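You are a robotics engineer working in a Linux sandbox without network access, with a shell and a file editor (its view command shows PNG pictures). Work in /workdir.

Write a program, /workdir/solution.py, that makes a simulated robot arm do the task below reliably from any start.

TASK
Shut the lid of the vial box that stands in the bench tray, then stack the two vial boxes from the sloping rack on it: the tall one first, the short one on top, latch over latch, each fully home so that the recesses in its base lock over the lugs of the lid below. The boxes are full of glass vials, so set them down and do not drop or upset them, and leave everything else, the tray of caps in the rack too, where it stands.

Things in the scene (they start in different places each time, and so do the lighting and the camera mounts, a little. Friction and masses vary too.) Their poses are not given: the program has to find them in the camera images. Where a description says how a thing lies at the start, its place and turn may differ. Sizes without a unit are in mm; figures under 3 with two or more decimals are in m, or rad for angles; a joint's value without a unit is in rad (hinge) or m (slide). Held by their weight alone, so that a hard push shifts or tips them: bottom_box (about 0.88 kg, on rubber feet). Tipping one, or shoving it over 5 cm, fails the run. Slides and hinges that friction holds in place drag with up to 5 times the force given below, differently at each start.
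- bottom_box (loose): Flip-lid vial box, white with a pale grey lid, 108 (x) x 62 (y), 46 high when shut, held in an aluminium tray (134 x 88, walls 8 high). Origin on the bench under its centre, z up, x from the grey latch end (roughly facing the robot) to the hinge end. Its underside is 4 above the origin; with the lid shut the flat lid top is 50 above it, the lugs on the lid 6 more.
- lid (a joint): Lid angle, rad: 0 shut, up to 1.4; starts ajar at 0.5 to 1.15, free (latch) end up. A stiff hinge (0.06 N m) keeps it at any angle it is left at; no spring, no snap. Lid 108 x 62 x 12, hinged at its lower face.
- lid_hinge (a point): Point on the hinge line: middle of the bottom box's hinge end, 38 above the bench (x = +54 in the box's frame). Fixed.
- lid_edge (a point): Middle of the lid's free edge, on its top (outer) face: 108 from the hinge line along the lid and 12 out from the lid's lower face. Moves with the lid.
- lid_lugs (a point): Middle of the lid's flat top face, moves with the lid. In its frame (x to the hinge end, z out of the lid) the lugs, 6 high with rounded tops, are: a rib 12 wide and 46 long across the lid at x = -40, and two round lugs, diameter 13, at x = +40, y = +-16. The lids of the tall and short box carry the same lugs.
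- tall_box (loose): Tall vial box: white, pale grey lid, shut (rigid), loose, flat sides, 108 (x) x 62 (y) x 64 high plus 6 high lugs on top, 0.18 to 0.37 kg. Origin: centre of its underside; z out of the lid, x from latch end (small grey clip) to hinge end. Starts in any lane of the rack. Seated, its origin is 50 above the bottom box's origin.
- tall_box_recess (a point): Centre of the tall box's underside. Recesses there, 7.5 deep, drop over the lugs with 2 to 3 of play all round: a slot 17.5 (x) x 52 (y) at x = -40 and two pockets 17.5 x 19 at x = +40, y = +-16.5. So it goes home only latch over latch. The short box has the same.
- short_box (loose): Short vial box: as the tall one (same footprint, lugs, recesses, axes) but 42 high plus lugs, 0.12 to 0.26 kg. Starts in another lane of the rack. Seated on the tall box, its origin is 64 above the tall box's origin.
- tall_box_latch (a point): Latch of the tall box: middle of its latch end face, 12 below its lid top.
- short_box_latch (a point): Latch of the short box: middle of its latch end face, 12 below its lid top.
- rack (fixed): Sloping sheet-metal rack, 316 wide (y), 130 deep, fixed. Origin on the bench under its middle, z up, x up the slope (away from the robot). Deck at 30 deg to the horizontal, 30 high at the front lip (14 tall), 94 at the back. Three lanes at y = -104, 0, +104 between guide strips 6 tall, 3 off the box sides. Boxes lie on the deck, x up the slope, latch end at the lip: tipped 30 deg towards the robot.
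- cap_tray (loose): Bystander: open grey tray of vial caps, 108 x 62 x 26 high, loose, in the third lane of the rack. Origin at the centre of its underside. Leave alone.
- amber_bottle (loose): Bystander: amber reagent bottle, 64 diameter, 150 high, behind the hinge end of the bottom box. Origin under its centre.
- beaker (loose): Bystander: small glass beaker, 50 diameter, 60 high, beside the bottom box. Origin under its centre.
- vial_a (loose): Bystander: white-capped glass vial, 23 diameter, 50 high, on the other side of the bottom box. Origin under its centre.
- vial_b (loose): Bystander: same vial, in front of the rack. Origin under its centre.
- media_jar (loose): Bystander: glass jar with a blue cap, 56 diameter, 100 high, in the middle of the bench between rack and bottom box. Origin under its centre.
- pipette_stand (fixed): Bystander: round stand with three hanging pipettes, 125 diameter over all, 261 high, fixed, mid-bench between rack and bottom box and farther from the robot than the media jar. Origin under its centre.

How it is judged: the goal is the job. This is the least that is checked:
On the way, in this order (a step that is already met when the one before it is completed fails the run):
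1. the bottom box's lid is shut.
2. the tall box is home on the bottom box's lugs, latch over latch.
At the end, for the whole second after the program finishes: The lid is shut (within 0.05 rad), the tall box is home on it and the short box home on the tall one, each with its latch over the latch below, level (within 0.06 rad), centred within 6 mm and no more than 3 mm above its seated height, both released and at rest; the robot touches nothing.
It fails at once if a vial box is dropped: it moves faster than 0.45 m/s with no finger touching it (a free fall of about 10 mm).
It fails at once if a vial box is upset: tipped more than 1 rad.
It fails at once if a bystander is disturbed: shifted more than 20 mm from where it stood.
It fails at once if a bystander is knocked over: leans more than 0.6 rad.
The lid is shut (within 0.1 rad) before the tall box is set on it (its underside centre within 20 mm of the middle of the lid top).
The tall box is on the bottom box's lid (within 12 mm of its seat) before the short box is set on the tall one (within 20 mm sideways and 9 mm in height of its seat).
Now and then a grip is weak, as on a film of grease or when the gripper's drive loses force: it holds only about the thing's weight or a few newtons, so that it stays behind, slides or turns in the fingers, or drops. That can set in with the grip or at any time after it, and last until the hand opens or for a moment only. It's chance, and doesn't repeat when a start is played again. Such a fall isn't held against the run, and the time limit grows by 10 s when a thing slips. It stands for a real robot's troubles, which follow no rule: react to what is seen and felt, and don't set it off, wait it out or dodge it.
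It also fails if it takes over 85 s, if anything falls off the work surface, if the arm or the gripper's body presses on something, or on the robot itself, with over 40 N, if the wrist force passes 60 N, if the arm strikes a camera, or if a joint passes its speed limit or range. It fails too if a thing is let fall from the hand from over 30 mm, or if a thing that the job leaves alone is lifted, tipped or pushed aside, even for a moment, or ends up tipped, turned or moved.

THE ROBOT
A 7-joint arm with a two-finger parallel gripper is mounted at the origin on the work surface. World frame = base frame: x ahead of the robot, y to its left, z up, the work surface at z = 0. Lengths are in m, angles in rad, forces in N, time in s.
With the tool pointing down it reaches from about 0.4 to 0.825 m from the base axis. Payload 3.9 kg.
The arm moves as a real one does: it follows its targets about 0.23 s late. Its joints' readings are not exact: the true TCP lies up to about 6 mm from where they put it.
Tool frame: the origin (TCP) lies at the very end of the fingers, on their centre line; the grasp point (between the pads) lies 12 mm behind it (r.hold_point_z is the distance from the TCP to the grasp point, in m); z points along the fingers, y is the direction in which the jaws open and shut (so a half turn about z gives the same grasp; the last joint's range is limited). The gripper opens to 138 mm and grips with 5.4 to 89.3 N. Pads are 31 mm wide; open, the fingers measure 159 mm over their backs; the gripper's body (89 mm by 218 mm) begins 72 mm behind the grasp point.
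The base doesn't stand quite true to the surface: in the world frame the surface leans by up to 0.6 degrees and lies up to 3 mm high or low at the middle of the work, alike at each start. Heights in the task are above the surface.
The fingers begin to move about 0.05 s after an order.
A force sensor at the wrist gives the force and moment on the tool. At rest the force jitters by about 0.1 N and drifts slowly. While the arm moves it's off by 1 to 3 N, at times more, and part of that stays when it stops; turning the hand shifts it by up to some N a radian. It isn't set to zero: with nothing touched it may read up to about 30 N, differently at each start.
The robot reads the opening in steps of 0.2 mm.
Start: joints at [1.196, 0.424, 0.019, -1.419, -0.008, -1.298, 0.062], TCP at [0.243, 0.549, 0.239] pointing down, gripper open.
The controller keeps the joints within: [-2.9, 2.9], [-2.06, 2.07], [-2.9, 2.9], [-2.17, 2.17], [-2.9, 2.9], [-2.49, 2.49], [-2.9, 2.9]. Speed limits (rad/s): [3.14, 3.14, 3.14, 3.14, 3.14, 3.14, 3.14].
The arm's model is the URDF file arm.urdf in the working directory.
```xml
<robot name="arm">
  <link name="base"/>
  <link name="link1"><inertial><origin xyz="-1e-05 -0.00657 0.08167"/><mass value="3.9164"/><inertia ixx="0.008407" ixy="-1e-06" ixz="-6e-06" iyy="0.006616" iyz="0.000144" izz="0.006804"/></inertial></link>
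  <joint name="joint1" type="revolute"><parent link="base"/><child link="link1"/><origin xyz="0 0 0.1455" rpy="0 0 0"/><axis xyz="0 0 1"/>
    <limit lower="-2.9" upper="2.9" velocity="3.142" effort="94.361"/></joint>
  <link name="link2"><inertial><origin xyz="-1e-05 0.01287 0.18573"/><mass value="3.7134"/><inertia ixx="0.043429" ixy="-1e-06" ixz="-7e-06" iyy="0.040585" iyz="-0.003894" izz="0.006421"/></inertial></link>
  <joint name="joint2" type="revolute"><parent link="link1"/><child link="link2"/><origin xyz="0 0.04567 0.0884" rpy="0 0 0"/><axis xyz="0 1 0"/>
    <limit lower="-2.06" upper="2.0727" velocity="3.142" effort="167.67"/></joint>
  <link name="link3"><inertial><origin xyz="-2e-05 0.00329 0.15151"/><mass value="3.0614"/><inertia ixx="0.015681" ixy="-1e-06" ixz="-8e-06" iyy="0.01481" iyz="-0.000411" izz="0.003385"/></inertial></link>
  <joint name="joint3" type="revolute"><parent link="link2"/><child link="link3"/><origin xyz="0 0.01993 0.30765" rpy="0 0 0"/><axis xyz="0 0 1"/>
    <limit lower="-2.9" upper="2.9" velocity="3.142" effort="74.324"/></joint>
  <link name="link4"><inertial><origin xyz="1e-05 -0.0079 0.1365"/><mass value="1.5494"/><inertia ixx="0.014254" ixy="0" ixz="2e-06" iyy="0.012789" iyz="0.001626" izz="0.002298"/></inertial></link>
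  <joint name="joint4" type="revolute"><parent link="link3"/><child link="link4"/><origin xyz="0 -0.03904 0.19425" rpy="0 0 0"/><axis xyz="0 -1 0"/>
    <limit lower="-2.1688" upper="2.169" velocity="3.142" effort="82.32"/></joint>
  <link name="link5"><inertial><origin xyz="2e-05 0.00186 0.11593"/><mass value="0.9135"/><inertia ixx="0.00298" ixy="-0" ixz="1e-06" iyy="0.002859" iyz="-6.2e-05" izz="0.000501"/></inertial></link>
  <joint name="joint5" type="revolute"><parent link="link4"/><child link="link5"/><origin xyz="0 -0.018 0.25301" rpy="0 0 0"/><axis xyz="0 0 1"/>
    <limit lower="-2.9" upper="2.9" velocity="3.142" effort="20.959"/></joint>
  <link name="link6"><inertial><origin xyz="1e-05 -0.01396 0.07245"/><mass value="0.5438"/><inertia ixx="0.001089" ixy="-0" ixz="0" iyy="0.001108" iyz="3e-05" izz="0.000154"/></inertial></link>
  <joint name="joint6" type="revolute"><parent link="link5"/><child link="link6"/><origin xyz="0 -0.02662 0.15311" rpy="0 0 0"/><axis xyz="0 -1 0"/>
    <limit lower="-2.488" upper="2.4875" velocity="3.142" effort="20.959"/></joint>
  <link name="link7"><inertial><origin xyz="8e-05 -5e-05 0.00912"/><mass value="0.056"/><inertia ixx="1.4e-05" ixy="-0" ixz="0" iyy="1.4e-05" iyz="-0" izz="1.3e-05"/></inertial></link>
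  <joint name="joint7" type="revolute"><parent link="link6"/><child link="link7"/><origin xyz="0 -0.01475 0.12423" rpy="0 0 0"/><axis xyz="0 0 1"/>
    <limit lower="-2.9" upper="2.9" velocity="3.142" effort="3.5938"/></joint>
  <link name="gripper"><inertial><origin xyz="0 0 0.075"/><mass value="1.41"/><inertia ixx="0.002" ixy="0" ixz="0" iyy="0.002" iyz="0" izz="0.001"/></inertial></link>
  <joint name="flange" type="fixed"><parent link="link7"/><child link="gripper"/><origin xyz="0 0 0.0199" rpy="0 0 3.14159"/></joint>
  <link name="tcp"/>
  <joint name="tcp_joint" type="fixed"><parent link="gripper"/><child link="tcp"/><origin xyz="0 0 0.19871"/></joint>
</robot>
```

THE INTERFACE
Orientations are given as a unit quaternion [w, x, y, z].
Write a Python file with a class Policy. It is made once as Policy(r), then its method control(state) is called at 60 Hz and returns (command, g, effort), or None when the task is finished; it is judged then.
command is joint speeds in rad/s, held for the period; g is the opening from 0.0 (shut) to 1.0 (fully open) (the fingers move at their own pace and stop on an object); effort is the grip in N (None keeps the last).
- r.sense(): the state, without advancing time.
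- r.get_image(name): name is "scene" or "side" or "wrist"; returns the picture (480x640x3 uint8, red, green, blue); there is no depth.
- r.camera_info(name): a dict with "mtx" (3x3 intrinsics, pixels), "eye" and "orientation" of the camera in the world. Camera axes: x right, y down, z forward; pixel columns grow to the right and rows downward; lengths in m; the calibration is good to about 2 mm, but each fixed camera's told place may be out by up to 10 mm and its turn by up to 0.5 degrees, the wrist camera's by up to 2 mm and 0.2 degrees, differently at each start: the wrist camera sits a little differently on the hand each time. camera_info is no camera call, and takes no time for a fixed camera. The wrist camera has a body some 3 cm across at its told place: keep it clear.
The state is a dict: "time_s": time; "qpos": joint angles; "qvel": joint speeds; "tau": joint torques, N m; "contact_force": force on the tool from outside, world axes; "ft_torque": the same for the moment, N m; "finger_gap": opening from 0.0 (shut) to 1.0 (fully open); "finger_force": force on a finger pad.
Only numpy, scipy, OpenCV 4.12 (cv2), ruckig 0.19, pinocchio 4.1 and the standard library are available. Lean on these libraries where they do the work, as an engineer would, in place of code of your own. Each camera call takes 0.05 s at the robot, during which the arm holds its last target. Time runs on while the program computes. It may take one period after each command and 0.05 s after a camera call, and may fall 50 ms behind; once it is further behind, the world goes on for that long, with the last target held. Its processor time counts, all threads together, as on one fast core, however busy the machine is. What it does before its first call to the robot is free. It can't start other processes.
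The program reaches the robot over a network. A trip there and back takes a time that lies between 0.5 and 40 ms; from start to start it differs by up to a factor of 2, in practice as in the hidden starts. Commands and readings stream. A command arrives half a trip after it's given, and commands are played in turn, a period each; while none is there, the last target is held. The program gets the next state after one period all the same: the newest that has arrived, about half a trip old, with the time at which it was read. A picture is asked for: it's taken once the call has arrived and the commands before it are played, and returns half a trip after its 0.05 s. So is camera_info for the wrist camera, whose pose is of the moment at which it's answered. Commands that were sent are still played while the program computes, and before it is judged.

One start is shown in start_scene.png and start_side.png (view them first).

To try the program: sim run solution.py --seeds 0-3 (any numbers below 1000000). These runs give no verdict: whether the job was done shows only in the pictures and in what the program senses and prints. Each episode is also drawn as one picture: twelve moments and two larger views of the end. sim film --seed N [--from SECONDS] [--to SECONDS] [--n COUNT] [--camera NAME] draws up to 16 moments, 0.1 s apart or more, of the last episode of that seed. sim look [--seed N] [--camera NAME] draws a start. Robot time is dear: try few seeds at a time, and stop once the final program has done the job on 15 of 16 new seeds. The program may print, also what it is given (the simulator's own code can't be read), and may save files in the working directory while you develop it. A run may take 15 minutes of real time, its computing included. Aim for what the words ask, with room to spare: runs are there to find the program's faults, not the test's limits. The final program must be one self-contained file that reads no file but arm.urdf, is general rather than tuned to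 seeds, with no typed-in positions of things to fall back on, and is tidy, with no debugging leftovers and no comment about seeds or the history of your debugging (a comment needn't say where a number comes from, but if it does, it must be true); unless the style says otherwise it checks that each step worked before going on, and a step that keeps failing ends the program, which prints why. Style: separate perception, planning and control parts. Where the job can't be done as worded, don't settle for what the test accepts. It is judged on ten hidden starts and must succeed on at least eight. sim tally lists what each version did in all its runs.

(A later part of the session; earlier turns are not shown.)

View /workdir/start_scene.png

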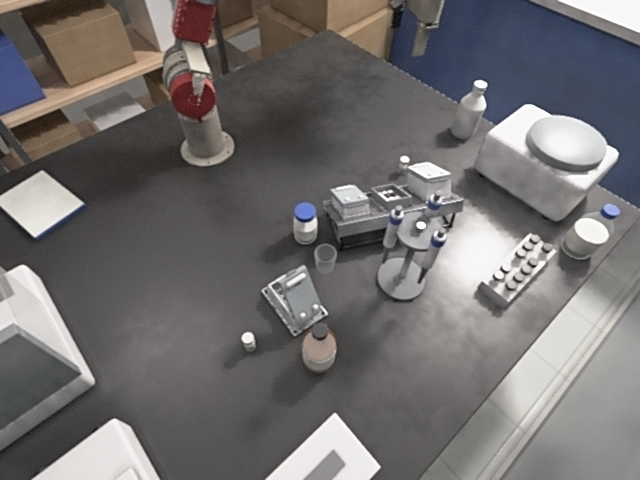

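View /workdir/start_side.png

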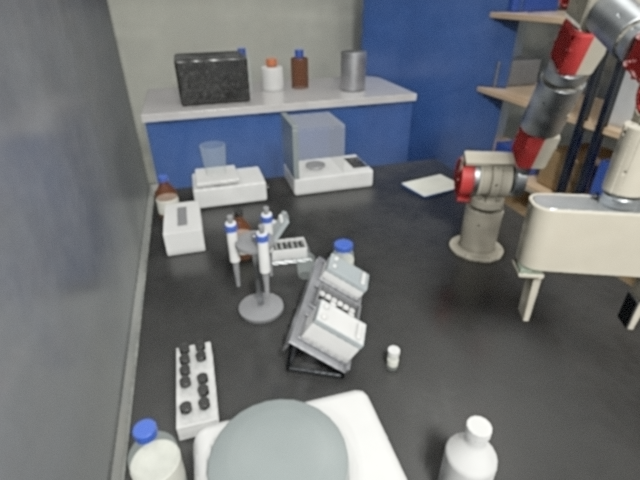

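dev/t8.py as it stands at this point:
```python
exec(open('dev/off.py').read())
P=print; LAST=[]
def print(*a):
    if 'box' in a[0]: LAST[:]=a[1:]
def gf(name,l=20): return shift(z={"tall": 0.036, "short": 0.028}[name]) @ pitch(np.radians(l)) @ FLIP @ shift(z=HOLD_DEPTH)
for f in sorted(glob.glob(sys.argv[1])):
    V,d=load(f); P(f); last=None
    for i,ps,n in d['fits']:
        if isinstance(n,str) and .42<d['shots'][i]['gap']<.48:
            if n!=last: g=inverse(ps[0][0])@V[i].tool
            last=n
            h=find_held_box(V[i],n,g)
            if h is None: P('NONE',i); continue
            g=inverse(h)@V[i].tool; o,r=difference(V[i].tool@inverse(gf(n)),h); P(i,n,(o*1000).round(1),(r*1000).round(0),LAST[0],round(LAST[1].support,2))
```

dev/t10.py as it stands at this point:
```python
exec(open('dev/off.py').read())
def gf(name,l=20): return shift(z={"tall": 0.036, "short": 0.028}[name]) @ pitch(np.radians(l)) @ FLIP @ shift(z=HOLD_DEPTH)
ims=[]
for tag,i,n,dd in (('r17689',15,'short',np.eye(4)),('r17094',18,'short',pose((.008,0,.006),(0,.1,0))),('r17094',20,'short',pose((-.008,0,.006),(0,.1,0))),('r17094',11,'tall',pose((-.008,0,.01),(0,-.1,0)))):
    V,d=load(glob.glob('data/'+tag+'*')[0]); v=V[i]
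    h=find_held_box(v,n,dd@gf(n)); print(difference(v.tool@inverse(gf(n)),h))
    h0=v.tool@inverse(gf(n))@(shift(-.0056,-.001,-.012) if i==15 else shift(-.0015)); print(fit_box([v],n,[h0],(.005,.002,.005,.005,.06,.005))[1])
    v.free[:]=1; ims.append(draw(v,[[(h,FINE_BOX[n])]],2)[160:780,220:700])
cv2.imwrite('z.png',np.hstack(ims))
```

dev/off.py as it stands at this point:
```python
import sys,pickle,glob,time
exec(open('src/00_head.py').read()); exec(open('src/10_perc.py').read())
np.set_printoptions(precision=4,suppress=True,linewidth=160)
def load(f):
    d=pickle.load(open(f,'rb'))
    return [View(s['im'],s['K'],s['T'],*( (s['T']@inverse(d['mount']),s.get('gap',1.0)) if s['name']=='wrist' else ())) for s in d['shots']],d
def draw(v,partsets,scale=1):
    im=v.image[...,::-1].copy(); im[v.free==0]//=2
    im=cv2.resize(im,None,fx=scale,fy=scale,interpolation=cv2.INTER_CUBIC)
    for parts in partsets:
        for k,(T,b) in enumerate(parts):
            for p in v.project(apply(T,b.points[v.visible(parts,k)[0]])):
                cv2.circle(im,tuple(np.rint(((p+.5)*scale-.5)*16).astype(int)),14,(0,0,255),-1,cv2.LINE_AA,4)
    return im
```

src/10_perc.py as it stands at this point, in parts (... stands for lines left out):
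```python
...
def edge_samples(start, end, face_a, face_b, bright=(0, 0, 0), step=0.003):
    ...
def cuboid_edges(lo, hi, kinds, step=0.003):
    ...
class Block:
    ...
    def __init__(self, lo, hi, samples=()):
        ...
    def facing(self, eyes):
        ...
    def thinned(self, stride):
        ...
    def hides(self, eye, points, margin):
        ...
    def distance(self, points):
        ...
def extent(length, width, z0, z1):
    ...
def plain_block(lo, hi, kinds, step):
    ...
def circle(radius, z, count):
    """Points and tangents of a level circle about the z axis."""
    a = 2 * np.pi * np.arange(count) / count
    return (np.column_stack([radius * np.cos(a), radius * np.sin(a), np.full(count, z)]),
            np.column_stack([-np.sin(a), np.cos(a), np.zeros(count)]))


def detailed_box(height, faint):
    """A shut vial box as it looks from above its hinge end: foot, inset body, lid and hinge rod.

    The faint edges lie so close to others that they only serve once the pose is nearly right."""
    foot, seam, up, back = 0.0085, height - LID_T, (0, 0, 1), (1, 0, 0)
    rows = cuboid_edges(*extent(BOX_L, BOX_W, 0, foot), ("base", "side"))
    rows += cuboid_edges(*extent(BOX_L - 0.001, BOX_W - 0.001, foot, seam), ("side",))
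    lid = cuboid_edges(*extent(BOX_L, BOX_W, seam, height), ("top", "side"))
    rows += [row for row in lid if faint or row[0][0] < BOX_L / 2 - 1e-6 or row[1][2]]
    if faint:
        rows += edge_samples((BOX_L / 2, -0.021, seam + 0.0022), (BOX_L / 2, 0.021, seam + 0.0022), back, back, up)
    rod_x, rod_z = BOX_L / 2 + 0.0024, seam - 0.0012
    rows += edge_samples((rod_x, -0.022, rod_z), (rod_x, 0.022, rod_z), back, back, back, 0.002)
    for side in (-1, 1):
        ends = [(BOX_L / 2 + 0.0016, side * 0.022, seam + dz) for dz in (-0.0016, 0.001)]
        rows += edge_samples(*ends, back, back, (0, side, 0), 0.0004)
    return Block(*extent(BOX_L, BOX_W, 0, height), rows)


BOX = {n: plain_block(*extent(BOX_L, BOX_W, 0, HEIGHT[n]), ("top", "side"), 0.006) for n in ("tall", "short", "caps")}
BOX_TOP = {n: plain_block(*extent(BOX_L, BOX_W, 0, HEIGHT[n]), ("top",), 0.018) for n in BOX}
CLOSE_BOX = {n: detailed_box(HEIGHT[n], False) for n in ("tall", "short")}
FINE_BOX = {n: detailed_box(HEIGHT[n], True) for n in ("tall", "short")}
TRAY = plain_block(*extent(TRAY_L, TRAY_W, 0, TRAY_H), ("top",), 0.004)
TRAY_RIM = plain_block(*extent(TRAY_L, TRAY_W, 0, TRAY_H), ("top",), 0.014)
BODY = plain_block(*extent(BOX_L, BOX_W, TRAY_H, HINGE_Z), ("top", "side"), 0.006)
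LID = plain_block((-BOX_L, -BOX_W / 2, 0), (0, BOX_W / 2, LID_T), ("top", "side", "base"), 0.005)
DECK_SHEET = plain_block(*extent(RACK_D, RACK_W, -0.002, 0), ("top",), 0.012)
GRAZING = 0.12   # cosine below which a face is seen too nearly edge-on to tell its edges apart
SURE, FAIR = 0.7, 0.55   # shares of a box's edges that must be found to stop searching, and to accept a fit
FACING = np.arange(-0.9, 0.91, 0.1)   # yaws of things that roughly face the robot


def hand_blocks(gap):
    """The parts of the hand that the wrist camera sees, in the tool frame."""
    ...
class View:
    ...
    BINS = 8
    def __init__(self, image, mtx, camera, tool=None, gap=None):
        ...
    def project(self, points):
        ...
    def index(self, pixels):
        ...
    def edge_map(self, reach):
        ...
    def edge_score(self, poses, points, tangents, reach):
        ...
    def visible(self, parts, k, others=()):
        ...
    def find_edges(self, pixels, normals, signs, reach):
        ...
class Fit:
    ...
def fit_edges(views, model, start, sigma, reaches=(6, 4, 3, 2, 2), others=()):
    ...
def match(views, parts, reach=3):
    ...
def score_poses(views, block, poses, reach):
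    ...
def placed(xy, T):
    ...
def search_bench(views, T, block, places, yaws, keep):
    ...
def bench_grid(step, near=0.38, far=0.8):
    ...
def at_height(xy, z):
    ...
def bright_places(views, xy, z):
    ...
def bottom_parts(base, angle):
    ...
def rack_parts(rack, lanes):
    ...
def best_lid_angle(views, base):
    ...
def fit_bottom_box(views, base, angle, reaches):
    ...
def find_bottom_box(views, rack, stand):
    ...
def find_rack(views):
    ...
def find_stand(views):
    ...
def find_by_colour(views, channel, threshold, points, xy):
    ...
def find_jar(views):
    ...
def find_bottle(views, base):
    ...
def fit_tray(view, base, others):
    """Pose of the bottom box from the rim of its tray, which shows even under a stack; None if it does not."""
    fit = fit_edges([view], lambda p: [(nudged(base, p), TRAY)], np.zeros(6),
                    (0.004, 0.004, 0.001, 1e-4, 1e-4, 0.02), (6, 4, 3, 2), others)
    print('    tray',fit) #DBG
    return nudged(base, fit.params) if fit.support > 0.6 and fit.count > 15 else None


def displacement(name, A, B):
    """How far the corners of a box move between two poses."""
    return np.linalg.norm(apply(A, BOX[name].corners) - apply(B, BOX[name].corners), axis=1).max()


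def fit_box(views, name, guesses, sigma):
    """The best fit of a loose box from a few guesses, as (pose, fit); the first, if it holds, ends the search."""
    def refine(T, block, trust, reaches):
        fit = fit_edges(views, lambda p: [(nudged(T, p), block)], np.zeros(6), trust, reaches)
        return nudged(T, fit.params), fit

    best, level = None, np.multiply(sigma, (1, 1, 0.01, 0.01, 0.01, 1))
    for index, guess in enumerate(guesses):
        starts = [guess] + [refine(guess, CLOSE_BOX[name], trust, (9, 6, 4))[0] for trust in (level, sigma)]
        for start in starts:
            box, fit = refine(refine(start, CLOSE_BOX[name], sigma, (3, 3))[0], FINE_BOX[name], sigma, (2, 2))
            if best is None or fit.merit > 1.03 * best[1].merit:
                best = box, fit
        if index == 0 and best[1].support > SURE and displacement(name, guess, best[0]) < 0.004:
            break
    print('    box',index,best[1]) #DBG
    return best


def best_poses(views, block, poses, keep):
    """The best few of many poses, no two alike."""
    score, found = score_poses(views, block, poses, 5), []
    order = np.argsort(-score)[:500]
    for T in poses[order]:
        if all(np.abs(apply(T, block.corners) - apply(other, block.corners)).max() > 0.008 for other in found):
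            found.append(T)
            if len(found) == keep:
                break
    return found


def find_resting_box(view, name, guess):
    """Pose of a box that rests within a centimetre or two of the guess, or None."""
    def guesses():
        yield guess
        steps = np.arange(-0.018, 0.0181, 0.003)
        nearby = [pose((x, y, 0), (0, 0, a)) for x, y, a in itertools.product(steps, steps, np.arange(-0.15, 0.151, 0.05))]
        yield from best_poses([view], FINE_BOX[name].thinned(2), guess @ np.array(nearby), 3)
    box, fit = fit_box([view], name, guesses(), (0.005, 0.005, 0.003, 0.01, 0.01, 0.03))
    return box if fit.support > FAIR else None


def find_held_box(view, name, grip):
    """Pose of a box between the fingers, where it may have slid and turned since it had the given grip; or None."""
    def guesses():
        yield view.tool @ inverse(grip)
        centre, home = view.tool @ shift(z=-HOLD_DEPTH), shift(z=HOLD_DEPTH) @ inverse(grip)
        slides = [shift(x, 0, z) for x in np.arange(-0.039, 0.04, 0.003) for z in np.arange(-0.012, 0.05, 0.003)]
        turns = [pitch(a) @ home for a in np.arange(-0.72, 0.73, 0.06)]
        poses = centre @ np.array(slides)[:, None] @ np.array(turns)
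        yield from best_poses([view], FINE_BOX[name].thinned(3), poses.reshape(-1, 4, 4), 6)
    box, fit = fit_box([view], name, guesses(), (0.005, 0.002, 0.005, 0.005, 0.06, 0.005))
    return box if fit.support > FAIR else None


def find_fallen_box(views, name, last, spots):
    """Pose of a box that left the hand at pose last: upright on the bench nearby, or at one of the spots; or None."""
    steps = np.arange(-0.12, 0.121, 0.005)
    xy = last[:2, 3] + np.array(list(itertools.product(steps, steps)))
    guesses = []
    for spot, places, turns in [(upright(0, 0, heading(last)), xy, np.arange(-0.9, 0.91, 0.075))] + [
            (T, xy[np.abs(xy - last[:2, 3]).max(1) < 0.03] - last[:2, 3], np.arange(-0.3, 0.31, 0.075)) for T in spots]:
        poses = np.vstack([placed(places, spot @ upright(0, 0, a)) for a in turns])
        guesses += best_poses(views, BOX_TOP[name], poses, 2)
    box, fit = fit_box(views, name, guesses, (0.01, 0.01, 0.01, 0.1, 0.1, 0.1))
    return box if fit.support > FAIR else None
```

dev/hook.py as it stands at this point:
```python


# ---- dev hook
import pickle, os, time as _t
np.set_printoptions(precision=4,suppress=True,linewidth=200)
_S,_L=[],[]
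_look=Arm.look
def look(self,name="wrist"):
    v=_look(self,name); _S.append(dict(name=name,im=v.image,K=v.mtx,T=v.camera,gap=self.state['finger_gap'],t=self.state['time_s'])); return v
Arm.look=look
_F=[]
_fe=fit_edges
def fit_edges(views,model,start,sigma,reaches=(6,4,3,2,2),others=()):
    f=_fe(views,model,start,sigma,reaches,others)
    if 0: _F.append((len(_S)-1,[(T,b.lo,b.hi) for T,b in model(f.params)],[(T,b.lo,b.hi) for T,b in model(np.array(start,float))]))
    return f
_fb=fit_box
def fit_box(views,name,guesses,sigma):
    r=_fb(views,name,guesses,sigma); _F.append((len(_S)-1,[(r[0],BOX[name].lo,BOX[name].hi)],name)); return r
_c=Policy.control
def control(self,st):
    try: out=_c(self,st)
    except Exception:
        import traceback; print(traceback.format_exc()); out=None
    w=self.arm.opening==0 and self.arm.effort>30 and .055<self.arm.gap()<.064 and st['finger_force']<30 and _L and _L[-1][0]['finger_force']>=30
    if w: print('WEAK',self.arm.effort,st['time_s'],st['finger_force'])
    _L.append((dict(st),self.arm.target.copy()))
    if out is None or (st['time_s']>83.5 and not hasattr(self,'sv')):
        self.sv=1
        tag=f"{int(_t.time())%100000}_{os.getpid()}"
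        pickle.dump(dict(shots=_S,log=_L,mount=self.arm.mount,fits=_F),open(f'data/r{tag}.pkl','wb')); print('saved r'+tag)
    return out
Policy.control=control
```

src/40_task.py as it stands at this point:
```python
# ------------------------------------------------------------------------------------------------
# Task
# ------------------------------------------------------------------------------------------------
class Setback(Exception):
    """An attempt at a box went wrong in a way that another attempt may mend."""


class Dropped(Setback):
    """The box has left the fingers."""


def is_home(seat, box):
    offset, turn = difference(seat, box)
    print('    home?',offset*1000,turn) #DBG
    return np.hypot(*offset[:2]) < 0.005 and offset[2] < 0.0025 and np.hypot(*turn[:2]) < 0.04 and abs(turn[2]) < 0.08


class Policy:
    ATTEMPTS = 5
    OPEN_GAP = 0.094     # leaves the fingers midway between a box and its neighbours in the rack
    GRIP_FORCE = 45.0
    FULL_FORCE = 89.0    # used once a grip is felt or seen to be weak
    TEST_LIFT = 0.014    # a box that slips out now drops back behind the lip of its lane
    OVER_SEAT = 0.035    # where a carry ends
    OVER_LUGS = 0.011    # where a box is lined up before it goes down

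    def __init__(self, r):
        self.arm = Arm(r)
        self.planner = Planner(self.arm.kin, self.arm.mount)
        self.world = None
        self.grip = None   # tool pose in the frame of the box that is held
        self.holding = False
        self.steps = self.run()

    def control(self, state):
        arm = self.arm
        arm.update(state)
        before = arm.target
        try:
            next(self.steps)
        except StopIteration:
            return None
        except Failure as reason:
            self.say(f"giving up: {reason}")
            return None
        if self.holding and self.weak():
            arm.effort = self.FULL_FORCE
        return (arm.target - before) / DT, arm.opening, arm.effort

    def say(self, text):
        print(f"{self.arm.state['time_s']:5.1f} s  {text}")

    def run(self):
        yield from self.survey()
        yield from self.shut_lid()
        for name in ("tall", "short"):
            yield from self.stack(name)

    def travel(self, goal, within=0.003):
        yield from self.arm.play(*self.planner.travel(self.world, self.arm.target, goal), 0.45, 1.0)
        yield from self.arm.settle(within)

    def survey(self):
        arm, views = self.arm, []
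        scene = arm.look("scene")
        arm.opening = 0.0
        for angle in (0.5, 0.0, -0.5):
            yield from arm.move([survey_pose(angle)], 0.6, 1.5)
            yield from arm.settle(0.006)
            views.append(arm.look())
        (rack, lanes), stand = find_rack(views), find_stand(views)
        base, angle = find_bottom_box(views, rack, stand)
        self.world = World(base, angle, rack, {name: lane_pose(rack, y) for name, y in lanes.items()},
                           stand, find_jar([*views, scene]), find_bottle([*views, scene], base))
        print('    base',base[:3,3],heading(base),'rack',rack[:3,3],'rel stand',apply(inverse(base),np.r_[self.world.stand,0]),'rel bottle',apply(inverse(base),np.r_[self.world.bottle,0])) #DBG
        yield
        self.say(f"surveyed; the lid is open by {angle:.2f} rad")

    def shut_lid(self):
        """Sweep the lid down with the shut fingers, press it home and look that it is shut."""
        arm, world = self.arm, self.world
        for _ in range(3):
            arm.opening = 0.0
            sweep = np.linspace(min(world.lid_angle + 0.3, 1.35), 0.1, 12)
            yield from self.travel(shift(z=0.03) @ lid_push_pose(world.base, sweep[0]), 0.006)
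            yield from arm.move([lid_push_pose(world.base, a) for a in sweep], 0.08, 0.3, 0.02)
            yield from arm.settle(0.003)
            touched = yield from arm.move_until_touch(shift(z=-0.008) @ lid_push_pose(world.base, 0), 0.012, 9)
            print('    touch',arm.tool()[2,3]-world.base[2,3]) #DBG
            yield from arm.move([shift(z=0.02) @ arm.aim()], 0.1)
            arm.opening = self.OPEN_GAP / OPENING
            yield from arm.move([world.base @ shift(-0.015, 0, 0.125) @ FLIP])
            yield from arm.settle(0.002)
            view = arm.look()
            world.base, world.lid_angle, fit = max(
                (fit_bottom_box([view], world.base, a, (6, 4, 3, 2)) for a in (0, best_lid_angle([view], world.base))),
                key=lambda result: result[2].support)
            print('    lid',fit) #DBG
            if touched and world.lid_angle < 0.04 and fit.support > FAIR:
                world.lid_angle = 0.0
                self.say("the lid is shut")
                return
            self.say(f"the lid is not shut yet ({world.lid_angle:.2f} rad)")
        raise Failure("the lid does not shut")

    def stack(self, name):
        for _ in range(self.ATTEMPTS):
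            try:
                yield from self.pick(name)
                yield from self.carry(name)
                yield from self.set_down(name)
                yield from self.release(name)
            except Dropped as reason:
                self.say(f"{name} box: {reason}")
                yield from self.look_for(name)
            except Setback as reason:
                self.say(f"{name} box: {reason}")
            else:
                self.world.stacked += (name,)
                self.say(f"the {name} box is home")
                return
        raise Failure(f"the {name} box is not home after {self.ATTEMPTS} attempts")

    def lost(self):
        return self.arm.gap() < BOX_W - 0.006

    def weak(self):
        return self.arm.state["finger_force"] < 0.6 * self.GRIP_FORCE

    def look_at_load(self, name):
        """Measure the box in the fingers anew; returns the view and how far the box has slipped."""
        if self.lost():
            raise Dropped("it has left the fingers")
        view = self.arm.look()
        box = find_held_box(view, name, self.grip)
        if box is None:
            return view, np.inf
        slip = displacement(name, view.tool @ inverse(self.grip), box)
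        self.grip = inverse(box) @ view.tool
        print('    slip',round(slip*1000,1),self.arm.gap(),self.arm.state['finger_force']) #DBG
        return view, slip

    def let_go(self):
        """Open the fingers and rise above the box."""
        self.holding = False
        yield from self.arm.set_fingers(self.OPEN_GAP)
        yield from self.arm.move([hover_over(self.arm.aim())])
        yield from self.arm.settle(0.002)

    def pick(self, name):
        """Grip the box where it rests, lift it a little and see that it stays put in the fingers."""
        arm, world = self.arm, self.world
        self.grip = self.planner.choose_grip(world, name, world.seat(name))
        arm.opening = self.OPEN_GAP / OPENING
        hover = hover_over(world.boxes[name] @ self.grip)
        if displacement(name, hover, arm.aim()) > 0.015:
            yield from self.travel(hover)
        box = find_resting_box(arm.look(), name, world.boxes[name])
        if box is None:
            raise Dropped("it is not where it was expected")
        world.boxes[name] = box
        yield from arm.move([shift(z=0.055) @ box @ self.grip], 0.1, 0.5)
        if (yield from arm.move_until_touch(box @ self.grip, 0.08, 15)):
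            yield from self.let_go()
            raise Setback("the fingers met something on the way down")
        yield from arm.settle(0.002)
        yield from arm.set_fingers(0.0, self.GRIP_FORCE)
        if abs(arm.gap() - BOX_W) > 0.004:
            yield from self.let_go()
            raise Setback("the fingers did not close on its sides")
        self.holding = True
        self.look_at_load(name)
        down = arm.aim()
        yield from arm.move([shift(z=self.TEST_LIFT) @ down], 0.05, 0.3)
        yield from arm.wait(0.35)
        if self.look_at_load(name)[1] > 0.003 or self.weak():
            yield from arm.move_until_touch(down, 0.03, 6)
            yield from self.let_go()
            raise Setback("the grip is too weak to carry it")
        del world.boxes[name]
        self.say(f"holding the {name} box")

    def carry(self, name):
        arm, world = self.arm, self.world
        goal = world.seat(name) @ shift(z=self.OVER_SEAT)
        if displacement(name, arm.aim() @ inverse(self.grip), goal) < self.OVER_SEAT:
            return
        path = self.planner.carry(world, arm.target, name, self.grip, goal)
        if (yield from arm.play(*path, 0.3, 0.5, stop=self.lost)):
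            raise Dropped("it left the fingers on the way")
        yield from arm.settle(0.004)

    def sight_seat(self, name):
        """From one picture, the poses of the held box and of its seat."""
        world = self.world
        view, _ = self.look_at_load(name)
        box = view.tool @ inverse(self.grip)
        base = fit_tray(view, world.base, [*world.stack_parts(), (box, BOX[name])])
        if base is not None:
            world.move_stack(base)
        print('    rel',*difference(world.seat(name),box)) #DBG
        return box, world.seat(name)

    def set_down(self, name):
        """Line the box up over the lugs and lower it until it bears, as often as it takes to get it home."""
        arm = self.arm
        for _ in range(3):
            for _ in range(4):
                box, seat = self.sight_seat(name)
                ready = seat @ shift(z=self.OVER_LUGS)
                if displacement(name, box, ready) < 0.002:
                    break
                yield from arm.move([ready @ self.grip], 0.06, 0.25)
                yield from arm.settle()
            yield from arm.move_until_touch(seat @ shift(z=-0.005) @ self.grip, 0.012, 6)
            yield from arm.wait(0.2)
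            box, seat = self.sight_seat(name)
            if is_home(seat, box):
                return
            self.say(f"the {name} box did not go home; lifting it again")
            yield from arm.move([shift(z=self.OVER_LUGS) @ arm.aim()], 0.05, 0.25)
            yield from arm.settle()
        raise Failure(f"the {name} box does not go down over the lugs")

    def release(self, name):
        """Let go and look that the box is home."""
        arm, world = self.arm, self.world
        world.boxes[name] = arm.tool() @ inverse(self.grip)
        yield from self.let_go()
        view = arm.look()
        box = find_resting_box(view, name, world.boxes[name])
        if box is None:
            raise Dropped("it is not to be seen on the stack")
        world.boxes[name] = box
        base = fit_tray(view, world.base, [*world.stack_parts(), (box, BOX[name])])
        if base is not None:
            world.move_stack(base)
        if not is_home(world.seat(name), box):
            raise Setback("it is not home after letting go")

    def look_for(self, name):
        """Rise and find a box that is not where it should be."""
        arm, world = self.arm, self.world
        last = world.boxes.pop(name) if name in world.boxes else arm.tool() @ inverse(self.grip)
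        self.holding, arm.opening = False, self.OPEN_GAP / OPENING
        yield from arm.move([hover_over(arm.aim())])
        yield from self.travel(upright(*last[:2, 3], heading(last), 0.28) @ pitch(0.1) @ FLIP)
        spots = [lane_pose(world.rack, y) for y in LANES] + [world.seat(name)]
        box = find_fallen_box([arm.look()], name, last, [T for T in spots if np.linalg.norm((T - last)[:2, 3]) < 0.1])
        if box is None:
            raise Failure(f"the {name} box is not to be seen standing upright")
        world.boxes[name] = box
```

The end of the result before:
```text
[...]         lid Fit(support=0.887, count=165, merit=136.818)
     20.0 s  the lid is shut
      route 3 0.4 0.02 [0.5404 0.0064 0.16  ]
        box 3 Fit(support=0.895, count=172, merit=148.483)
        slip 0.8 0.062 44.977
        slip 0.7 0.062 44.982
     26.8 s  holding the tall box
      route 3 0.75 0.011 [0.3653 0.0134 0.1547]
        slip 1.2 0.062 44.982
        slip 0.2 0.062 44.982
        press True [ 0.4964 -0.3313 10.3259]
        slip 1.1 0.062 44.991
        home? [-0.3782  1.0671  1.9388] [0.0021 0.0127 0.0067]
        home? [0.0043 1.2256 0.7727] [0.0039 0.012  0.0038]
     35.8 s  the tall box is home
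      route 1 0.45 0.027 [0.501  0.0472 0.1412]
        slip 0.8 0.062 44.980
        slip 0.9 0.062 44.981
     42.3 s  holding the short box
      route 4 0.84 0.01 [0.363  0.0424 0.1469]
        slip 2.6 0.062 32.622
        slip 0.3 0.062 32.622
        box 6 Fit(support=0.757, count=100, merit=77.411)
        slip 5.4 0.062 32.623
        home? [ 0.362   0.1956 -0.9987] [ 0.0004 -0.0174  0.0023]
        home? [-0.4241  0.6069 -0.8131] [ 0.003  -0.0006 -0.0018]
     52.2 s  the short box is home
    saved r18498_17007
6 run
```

```bash
cd /workdir; cat > dev/held.py <<'E'
exec(open('dev/off.py').read())
ims=[]
for arg in sys.argv[1:]:
  tag,t0,t1=arg.split(':'); V,d=load(glob.glob('data/'+tag+'*')[0])
  for i,ps,n in d['fits']:
    if float(t0)<d['shots'][i]['t']<float(t1):
      V[i].free[:]=1; im=draw(V[i],[[(ps[0][0],CLOSE_BOX[n])]],1.6)[40:620,200:584].copy()
      cv2.putText(im,f"{tag} {i} t={d['shots'][i]['t']:.1f}",(5,20),0,.6,(0,255,255),2); ims.append(im)
while len(ims)%5: ims.append(ims[0]*0)
cv2.imwrite('z.png',np.vstack([np.hstack(ims[i:i+5]) for i in range(0,len(ims),5)]))
E
python3 dev/held.py r18410:26:31 r18364:35:38.5 r18364:42:49.5 r18487:24:30 r18487:38.5:52 
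```

View /workdir/z.png

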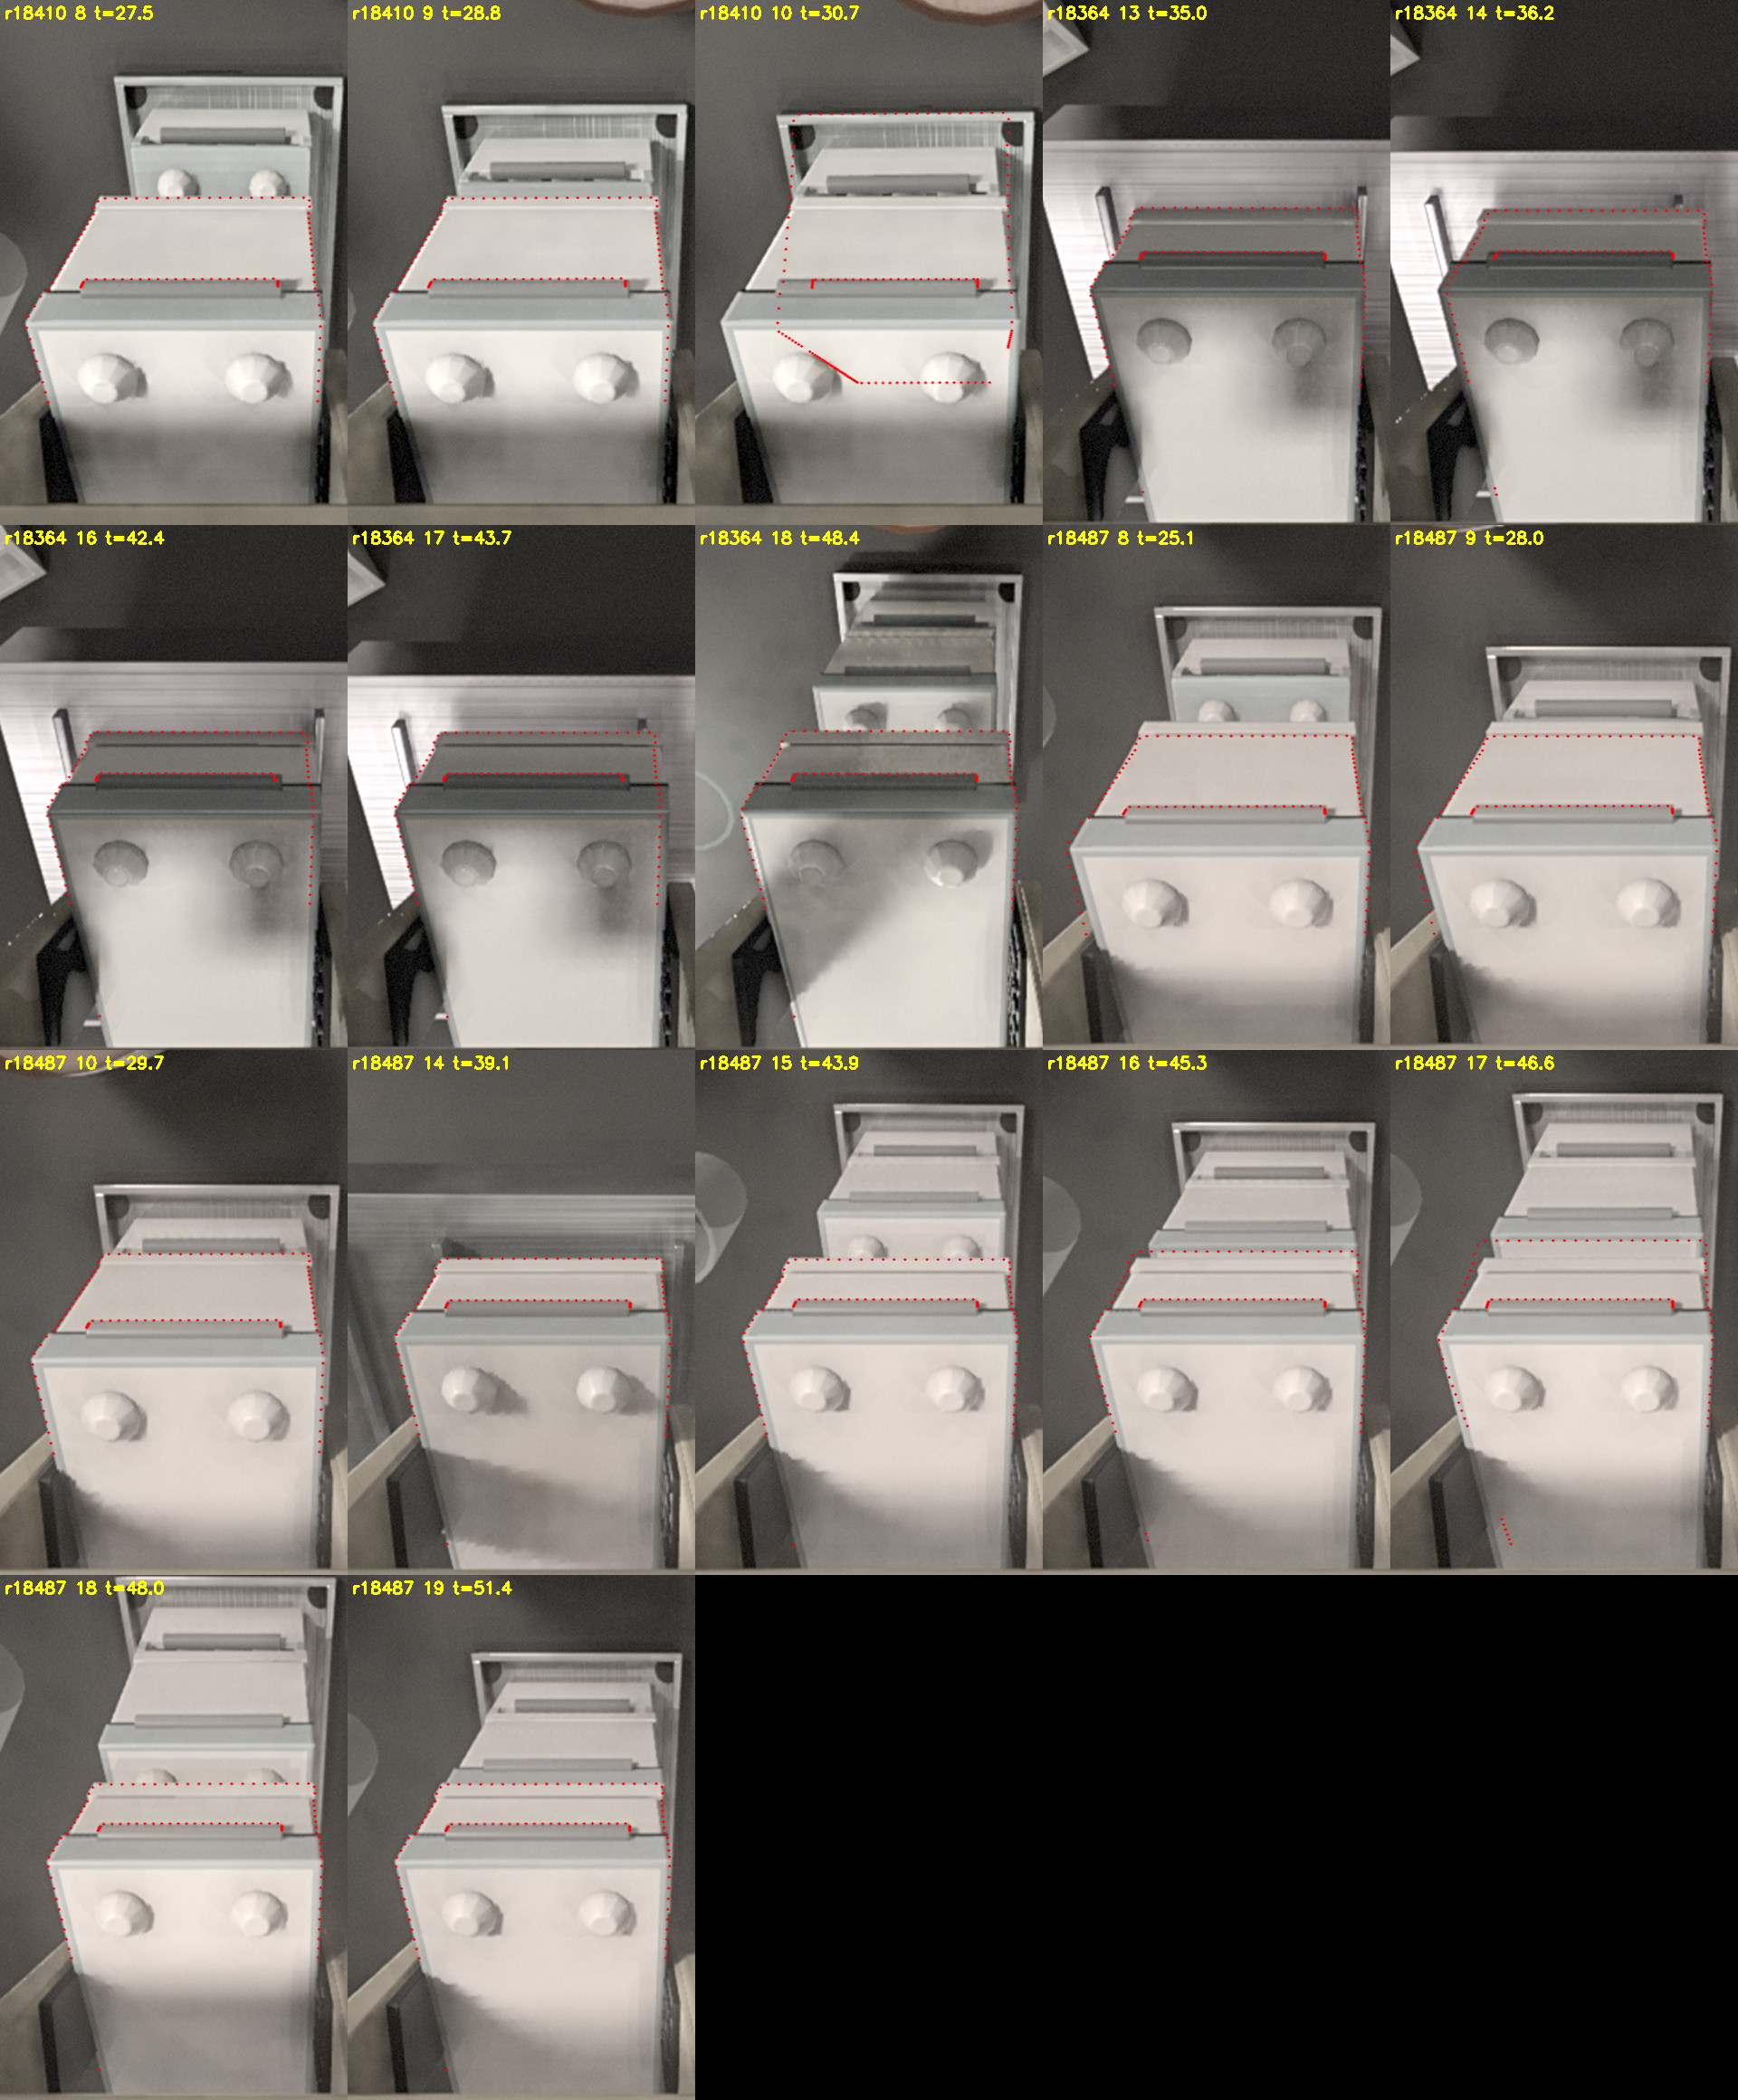

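```bash
cd /workdir; python3 - <<'E'
p=open('src/10_perc.py').read()
a=p.index('def detailed_box'); b=p.index('BOX = {n: plain_block')
p=p[:a]+'''def rod_edges(height, faint):
    """The dark hinge rod, which shows against the box itself whatever lies behind; see detailed_box."""
    x, z, back = BOX_L / 2, height - LID_T, (1, 0, 0)
    rows = edge_samples((x + 0.0024, -0.021, z - 0.0012), (x + 0.0024, 0.021, z - 0.0012), back, back, back, 0.003)
    for y in (-0.022, 0.022):
        rows += edge_samples((x + 0.0016, y, z - 0.0016), (x + 0.0016, y, z + 0.001), back, back, (0, y, 0), 0.0004)
    if faint:
        rows += edge_samples((x, -0.021, z + 0.0023), (x, 0.021, z + 0.0023), back, back, (0, 0, 1), 0.005)
    return rows


def detailed_box(height, faint):
    """A shut vial box as it looks from above its hinge end: foot, inset body, lid and hinge rod.

    The faint edges lie so close to others that they only serve once the pose is nearly right."""
    foot, seam = 0.0085, height - LID_T
    rows = cuboid_edges(*extent(BOX_L, BOX_W, 0, foot), ("base",), 0.005)
    rows += cuboid_edges(*extent(BOX_L, BOX_W, 0, foot), ("side",), 0.002)
    rows += cuboid_edges(*extent(BOX_L - 0.001, BOX_W - 0.001, foot, seam), ("side",), 0.002)
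    lid = cuboid_edges(*extent(BOX_L, BOX_W, seam, height), ("top", "side"), 0.002)
    hinge_top = [row[0][0] > BOX_L / 2 - 1e-6 and row[1][1] > 0 for row in lid]
    rows += [row for i, row in enumerate(lid) if not hinge_top[i] or (faint and i % 3 == 0)]
    return Block(*extent(BOX_L, BOX_W, 0, height), rows + rod_edges(height, faint))


'''+p[b:]
p=p.replace('TRAY = plain_block','ROD = {n: Block(*extent(BOX_L, BOX_W, 0, HEIGHT[n]), rod_edges(HEIGHT[n], False)) for n in ("tall", "short")}\nTRAY = plain_block',1)
a=p.index('def fit_box('); b=p.index('def best_poses')
p=p[:a]+'''def refine(views, block, T, sigma, reaches):
    """Fit one block near pose T, as (pose, fit); sigma holds the six freedoms, FIXED for those that are known."""
    fit = fit_edges(views, lambda p: [(nudged(T, p), block)], np.zeros(6), sigma, reaches)
    return nudged(T, fit.params), fit


def rod_support(views, name, box):
    return refine(views, ROD[name], box, [FIXED] * 6, (2,))[1].support


def fit_box(views, name, guesses, sigma):
    """The best fit of a loose box from a few guesses, as (pose, fit); the first, if it holds, ends the search."""
    best, best_merit = None, -1
    level = (*sigma[:2], FIXED, FIXED, FIXED, sigma[5])
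    for index, guess in enumerate(guesses):
        for start in [guess] + [refine(views, CLOSE_BOX[name], guess, s, (9, 6, 4))[0] for s in (level, sigma)]:
            box, _ = refine(views, CLOSE_BOX[name], start, sigma, (3, 3))
            box, fit = refine(views, FINE_BOX[name], box, sigma, (2, 2))
            if fit.merit * fit.support > 1.05 * best_merit:
                best, best_merit = (box, fit), fit.merit * fit.support
        if index == 0 and best[1].support > SURE and displacement(name, guess, best[0]) < 0.005:
            break
    print('    box',index,best[1]) #DBG
    return best


'''+p[b:]
a=p.index('def find_held_box('); b=p.index('def find_fallen_box')
p=p[:a]+'''def centre_held_box(view, name, box):
    """Pose of a box that rested at the given pose when the fingers, in closing, pulled it to their middle."""
    for reaches in ((12, 8, 5, 3), (3, 2)):
        box, _ = refine([view], CLOSE_BOX[name], box, (0.002, 0.003, FIXED, FIXED, FIXED, 0.01), reaches)
    print('    centred',_,rod_support([view], name, box)) #DBG
    return box


def find_held_box(view, name, grip):
    """Pose of a box between the fingers, where it may have slid and turned since it had the given grip; or None."""
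    expected = view.tool @ inverse(grip)
    box, _ = refine([view], CLOSE_BOX[name], expected, (0.002, FIXED, 0.002, FIXED, FIXED, FIXED), (4, 3, 2))
    print('    stay',round(displacement(name, expected, box)*1000,1),round(rod_support([view], name, box),2),round(_.support,2)) #DBG
    if displacement(name, expected, box) < 0.002 and rod_support([view], name, box) > 0.65:
        return box
    centre, home = view.tool @ shift(z=-HOLD_DEPTH), shift(z=HOLD_DEPTH) @ inverse(grip)
    slides = [shift(x, 0, z) for x in np.arange(-0.039, 0.04, 0.003) for z in np.arange(-0.012, 0.05, 0.003)]
    turns = [pitch(a) @ home for a in np.arange(-0.72, 0.73, 0.06)]
    poses = (centre @ np.array(slides)[:, None] @ np.array(turns)).reshape(-1, 4, 4)
    pads = np.einsum("nji,nj->ni", poses[:, :3, :3], centre[:3, 3] - poses[:, :3, 3])
    guesses = best_poses([view], FINE_BOX[name].thinned(4), poses[BOX[name].distance(pads) < HOLD_DEPTH], 5)
    box, fit = fit_box([view], name, [*guesses, expected], (0.005, FIXED, 0.005, FIXED, 0.06, FIXED))
    return box if fit.support > FAIR and rod_support([view], name, box) > 0.5 else None


'''+p[b:]
p=p.replace("GRAZING = 0.12 ","FIXED = 1e-5     # uncertainty that keeps a fit from changing a parameter\nGRAZING = 0.12 ")
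p=p.replace("        if index == 0 and best[1].support > SURE and displacement(name, guess, best[0]) < 0.005:","        if index == 0 and trusted and best[1].support > SURE and displacement(name, guess, best[0]) < 0.005:")
p=p.replace("def fit_box(views, name, guesses, sigma):","def fit_box(views, name, guesses, sigma, trusted=False):").replace("the first, if it holds, ends the search.","a trusted first one may end the search.")
p=p.replace("(0.005, 0.005, 0.003, 0.01, 0.01, 0.03))","(0.005, 0.005, 0.003, 0.01, 0.01, 0.03), trusted=True)")
p=p.replace("FINE_BOX[name].thinned(2)","FINE_BOX[name].thinned(3)")
p=p.replace("(0.004, 0.004, 0.001, 1e-4, 1e-4, 0.02)","(0.004, 0.004, 0.001, FIXED, FIXED, 0.02)")
open('src/10_perc.py','w').write(p)
t=open('src/40_task.py').read()
t=t.replace('''        self.holding = True
        self.look_at_load(name)
''','''        self.holding = True
        view = arm.look()
        self.grip = inverse(centre_held_box(view, name, box)) @ view.tool
''')
open('src/40_task.py','w').write(t)
h=open('dev/hook.py').read().replace("sigma):\n    r=_fb(views,name,guesses,sigma)","sigma,trusted=False):\n    r=_fb(views,name,guesses,sigma,trusted)")
h=h.replace("_c=Policy.control","""_fh=find_held_box
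def find_held_box(view,name,grip):
    n=len(_F); r=_fh(view,name,grip)
    if r is not None and len(_F)==n: _F.append((len(_S)-1,[(r,BOX[name].lo,BOX[name].hi)],name))
    return r
_ch=centre_held_box
def centre_held_box(view,name,box):
    r=_ch(view,name,box); _F.append((len(_S)-1,[(r,BOX[name].lo,BOX[name].hi)],name)); return r
_c=Policy.control""")
h=h.replace("st['finger_force']<30 and _L and _L[-1][0]['finger_force']>=30","st['finger_force']<40 and _L and _L[-1][0]['finger_force']>=40")
open('dev/hook.py','w').write(h)
E
cat > dev/t8.py <<'E'
exec(open('dev/off.py').read())
P=print; LAST=[]
def print(*a): LAST.append(' '.join(str(x) if not isinstance(x,Fit) else f'{x.support:.2f}' for x in a).strip())
rng=np.random.default_rng(0); errs=[]
for f in sorted(glob.glob(sys.argv[1])):
    V,d=load(f); P(f); prev=None
    for i,ps,n in d['fits']:
        if not isinstance(n,str): continue
        LAST.clear()
        if not .42<d['shots'][i]['gap']<.48:
            box=find_resting_box(V[i],n,ps[0][0]); prev='rest'; out=[]
            if box is None: P('REST NONE',i); box=ps[0][0]
            elif LAST[0][:5]!='box 0' or float(LAST[0].split()[-1])<.8: P('rest',i,LAST)
            continue
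        if prev=='rest': h=centre_held_box(V[i],n,box); o,r=difference(box,h); P('  ',i,n,(o*1000).round(1),(r*1000).round(0),LAST)
        else:
            h=find_held_box(V[i],n,g); P('     ',i,LAST,None if h is None else (np.r_[difference(V[i].tool@inverse(g),h)]*1000).round(1) if len(LAST)>1 else '')
            if h is None: continue
            if len(sys.argv)>2:
                hh=find_held_box(V[i],n,pose(rng.normal(size=3)*[.006,0,.006],(0,rng.normal()*.12,0))@inverse(h)@V[i].tool)
                errs.append(-1 if hh is None else round(displacement(n,h,hh)*1000,1))
        prev='held'; g=inverse(h)@V[i].tool
P(np.array(errs))
E
python3 dev/t8.py 'data/r1[78][3-9]*' p
```

```text
data/r17593_7809.pkl
data/r17652_7808.pkl
   7 tall [ 0.1 -0.   0. ] [  0.  -0. -12.] ['centred 0.75 0.6538461538461539']
      8 ['stay 0.7 0.65 0.85'] 
      9 ['stay 0.1 0.96 0.77'] 
      10 ['stay 0.0 0.92 0.87'] 
      11 ['stay 0.2 0.58 0.82', 'box 5 0.82'] [ 0.   0.  -0.2 -0.   1.7  0. ]
   14 short [-0.2 -0.8 -0. ] [-0.  0.  3.] ['centred 0.89 1.0']
      15 ['stay 0.1 0.96 0.85'] 
      16 ['stay 0.1 1.0 0.78'] 
      17 ['stay 0.0 1.0 0.78'] 
      18 ['stay 0.1 1.0 0.69'] 
data/r17657_7807.pkl
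   7 tall [-0.3 -0.9  0. ] [-0.  0.  4.] ['centred 0.93 1.0']
      8 ['stay 0.1 1.0 0.96'] 
      9 ['stay 0.2 1.0 0.9'] 
      10 ['stay 0.0 1.0 0.93'] 
      11 ['stay 0.1 0.88 0.82'] 
   14 short [-0.3 -0.9 -0. ] [-0.  0.  5.] ['centred 0.89 1.0']
      15 ['stay 0.2 1.0 0.83'] 
      16 ['stay 0.5 0.96 0.78'] 
      17 ['stay 0.0 0.96 0.83'] 
      18 ['stay 0.1 0.96 0.88'] 
data/r17689_7804.pkl
   7 tall [-0.1 -1.2  0. ] [0. 0. 5.] ['centred 0.92 1.0']
      8 ['stay 0.1 1.0 0.9'] 
      9 ['stay 0.1 1.0 0.82'] 
      10 ['stay 0.0 1.0 0.84'] 
      11 ['stay 0.2 1.0 0.84'] 
   14 short [-0.1 -1.  -0. ] [-0.  0.  1.] ['centred 0.97 1.0']
      15 ['stay 1.6 0.85 0.45'] 
   17 short [-0.  -0.9  0. ] [-0.  0.  1.] ['centred 0.89 0.9615384615384616']
      18 ['stay 0.2 1.0 0.96'] 
      19 ['stay 0.3 1.0 0.82'] 
      20 ['stay 0.0 1.0 0.81'] 
      21 ['stay 0.2 1.0 0.8'] 
data/r18343_13603.pkl
   6 tall [-0.2 -0.4  0. ] [ 0. -0. -0.] ['centred 0.96 1.0']
      7 ['stay 0.3 1.0 0.94'] 
      8 ['stay 0.2 1.0 0.81'] 
      9 ['stay 0.0 1.0 0.83'] 
      10 ['stay 0.1 1.0 0.75'] 
   13 short [-0.2 -0.2 -0. ] [-0.  0.  5.] ['centred 0.89 1.0']
      14 ['stay 0.5 1.0 0.9'] 
      15 ['stay 0.3 0.96 0.73'] 
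      16 ['stay 0.1 0.88 0.8'] 
      17 ['stay 0.0 0.77 0.76'] 
data/r18353_13599.pkl
   6 tall [-0.2  0.1  0. ] [ 0. -0. -6.] ['centred 0.89 0.9615384615384616']
      7 ['stay 0.3 0.92 0.82'] 
      8 ['stay 0.2 1.0 0.89'] 
      9 ['stay 0.0 1.0 0.95'] 
      10 ['stay 0.2 1.0 0.97'] 
   13 short [-0.2 -0.5  0. ] [ 0. -0.  0.] ['centred 0.96 1.0']
      14 ['stay 0.2 1.0 0.94'] 
      15 ['stay 0.1 1.0 0.88'] 
      16 ['stay 0.0 1.0 0.92'] 
      17 ['stay 0.1 1.0 0.93'] 
data/r18364_13597.pkl
   6 tall [ 0.1 -2.3 -0. ] [ 0.  0. 11.] ['centred 0.78 0.7692307692307693']
      7 ['stay 0.2 0.77 0.74'] 
      8 ['stay 0.8 0.81 0.85'] 
      9 ['stay 0.0 0.85 0.81'] 
      10 ['stay 0.2 0.88 0.81'] 
   13 short [ 0.  -1.6  0. ] [ 0. -0.  1.] ['centred 0.74 0.7692307692307693']
      14 ['stay 0.0 0.77 0.68'] 
   16 short [-0.  -1.2 -0. ] [-0. -0.  2.] ['centred 0.80 0.7692307692307693']
      17 ['stay 0.0 0.77 0.66'] 
      18 ['stay 0.7 0.77 0.78'] 
      19 ['stay 0.1 0.77 0.78'] 
      20 ['stay 0.2 0.81 0.79'] 
data/r18410_13596.pkl
   6 tall [-0.3 -1.2 -0. ] [-0.  0.  3.] ['centred 0.93 0.8076923076923077']
      7 ['stay 0.0 0.77 0.85'] 
      8 ['stay 0.4 0.77 0.7'] 
      9 ['stay 0.0 0.85 0.69'] 
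      10 ['stay 0.1 0.73 0.78'] 
      11 ['stay 0.1 0.81 0.72'] 
      12 ['stay 0.1 0.38 0.49', 'box 5 0.49'] None
      13 ['stay 0.1 0.31 0.57', 'box 5 0.56'] None
      14 ['stay 0.1 0.77 0.58'] 
rest 15 ['box 3 0.64']
   17 tall [-0.1 -1.2 -0. ] [-0.  0.  4.] ['centred 0.74 0.8846153846153846']
      18 ['stay 0.1 0.81 0.72'] 
      19 ['stay 0.0 0.77 0.72'] 
      20 ['stay 0.0 0.77 0.73'] 
      21 ['stay 0.0 0.62 0.71', 'box 5 0.71'] [-0.1  0.   0.2 -0.   4.3  0. ]
      22 ['stay 0.1 0.88 0.75'] 
   25 short [-0.3 -1.2 -0. ] [-0.  0.  3.] ['centred 0.87 1.0']
      26 ['stay 0.1 1.0 0.87'] 
      27 ['stay 0.3 0.96 0.79'] 
      28 ['stay 0.0 0.96 0.64'] 
      29 ['stay 0.0 0.92 0.71'] 
data/r18487_16695.pkl
   6 tall [-0.3 -1.5  0. ] [0. 0. 1.] ['centred 0.91 0.7692307692307693']
      7 ['stay 0.1 0.77 0.91'] 
      8 ['stay 0.1 0.73 0.79'] 
      9 ['stay 0.2 0.69 0.78'] 
      10 ['stay 2.9 0.58 0.46', 'box 5 0.66'] [-3.7  0.   1.4  0.  83.7  0.1]
   13 short [-0.5 -1.5  0. ] [-0.  0. -0.] ['centred 0.93 0.7692307692307693']
      14 ['stay 0.2 0.96 0.92'] 
      15 ['stay 0.2 0.77 0.81'] 
      16 ['stay 0.1 0.81 0.75'] 
      17 ['stay 0.0 0.81 0.83'] 
      18 ['stay 0.1 0.88 0.87'] 
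      19 ['stay 0.1 0.96 0.68'] 
data/r18498_17007.pkl
   7 tall [-0.2 -0.   0. ] [ 0. -0.  1.] ['centred 0.92 1.0']
      8 ['stay 0.1 1.0 0.98'] 
      9 ['stay 0.2 1.0 0.91'] 
      10 ['stay 0.0 1.0 0.96'] 
      11 ['stay 0.2 1.0 0.87'] 
   14 short [-0.2  0.3 -0. ] [-0.  0.  2.] ['centred 0.95 1.0']
      15 ['stay 0.2 1.0 0.92'] 
      16 ['stay 0.4 0.96 0.85'] 
      17 ['stay 0.0 1.0 0.92'] 
      18 ['stay 0.7 0.15 0.54', 'box 5 0.73'] [ 0.1 -0.   5.2  0.   2.2  0. ]
[ 0.1 15.2  0.1 -1.   0.5  1.  12.   8.2  0.3  0.3  0.1  1.   0.8  1.3  1.   1.9  0.2  0.1  0.2  0.5 15.   0.1  0.5  0.3  1.3  0.6  0.2  0.2  0.9  1.   1.6
  1.7  2.3  0.5  0.7  0.6  0.3  0.3  0.4  0.6  0.1  5.9  1.5  1.   0.3  1.4  0.2  0.3  1.1  0.8  0.7  0.8  1.6  1.   1.6  0.2  0.3  0.3  0.4  0.3  0.1  0.7
  1.4  2.6  1.7  0.4  0.7  1.   0.   0.2  6.6  2.5  2.6  1.3  1.9  0.8  0.4  0.4  0.   0.8  0.9  0.8  0.1]
```

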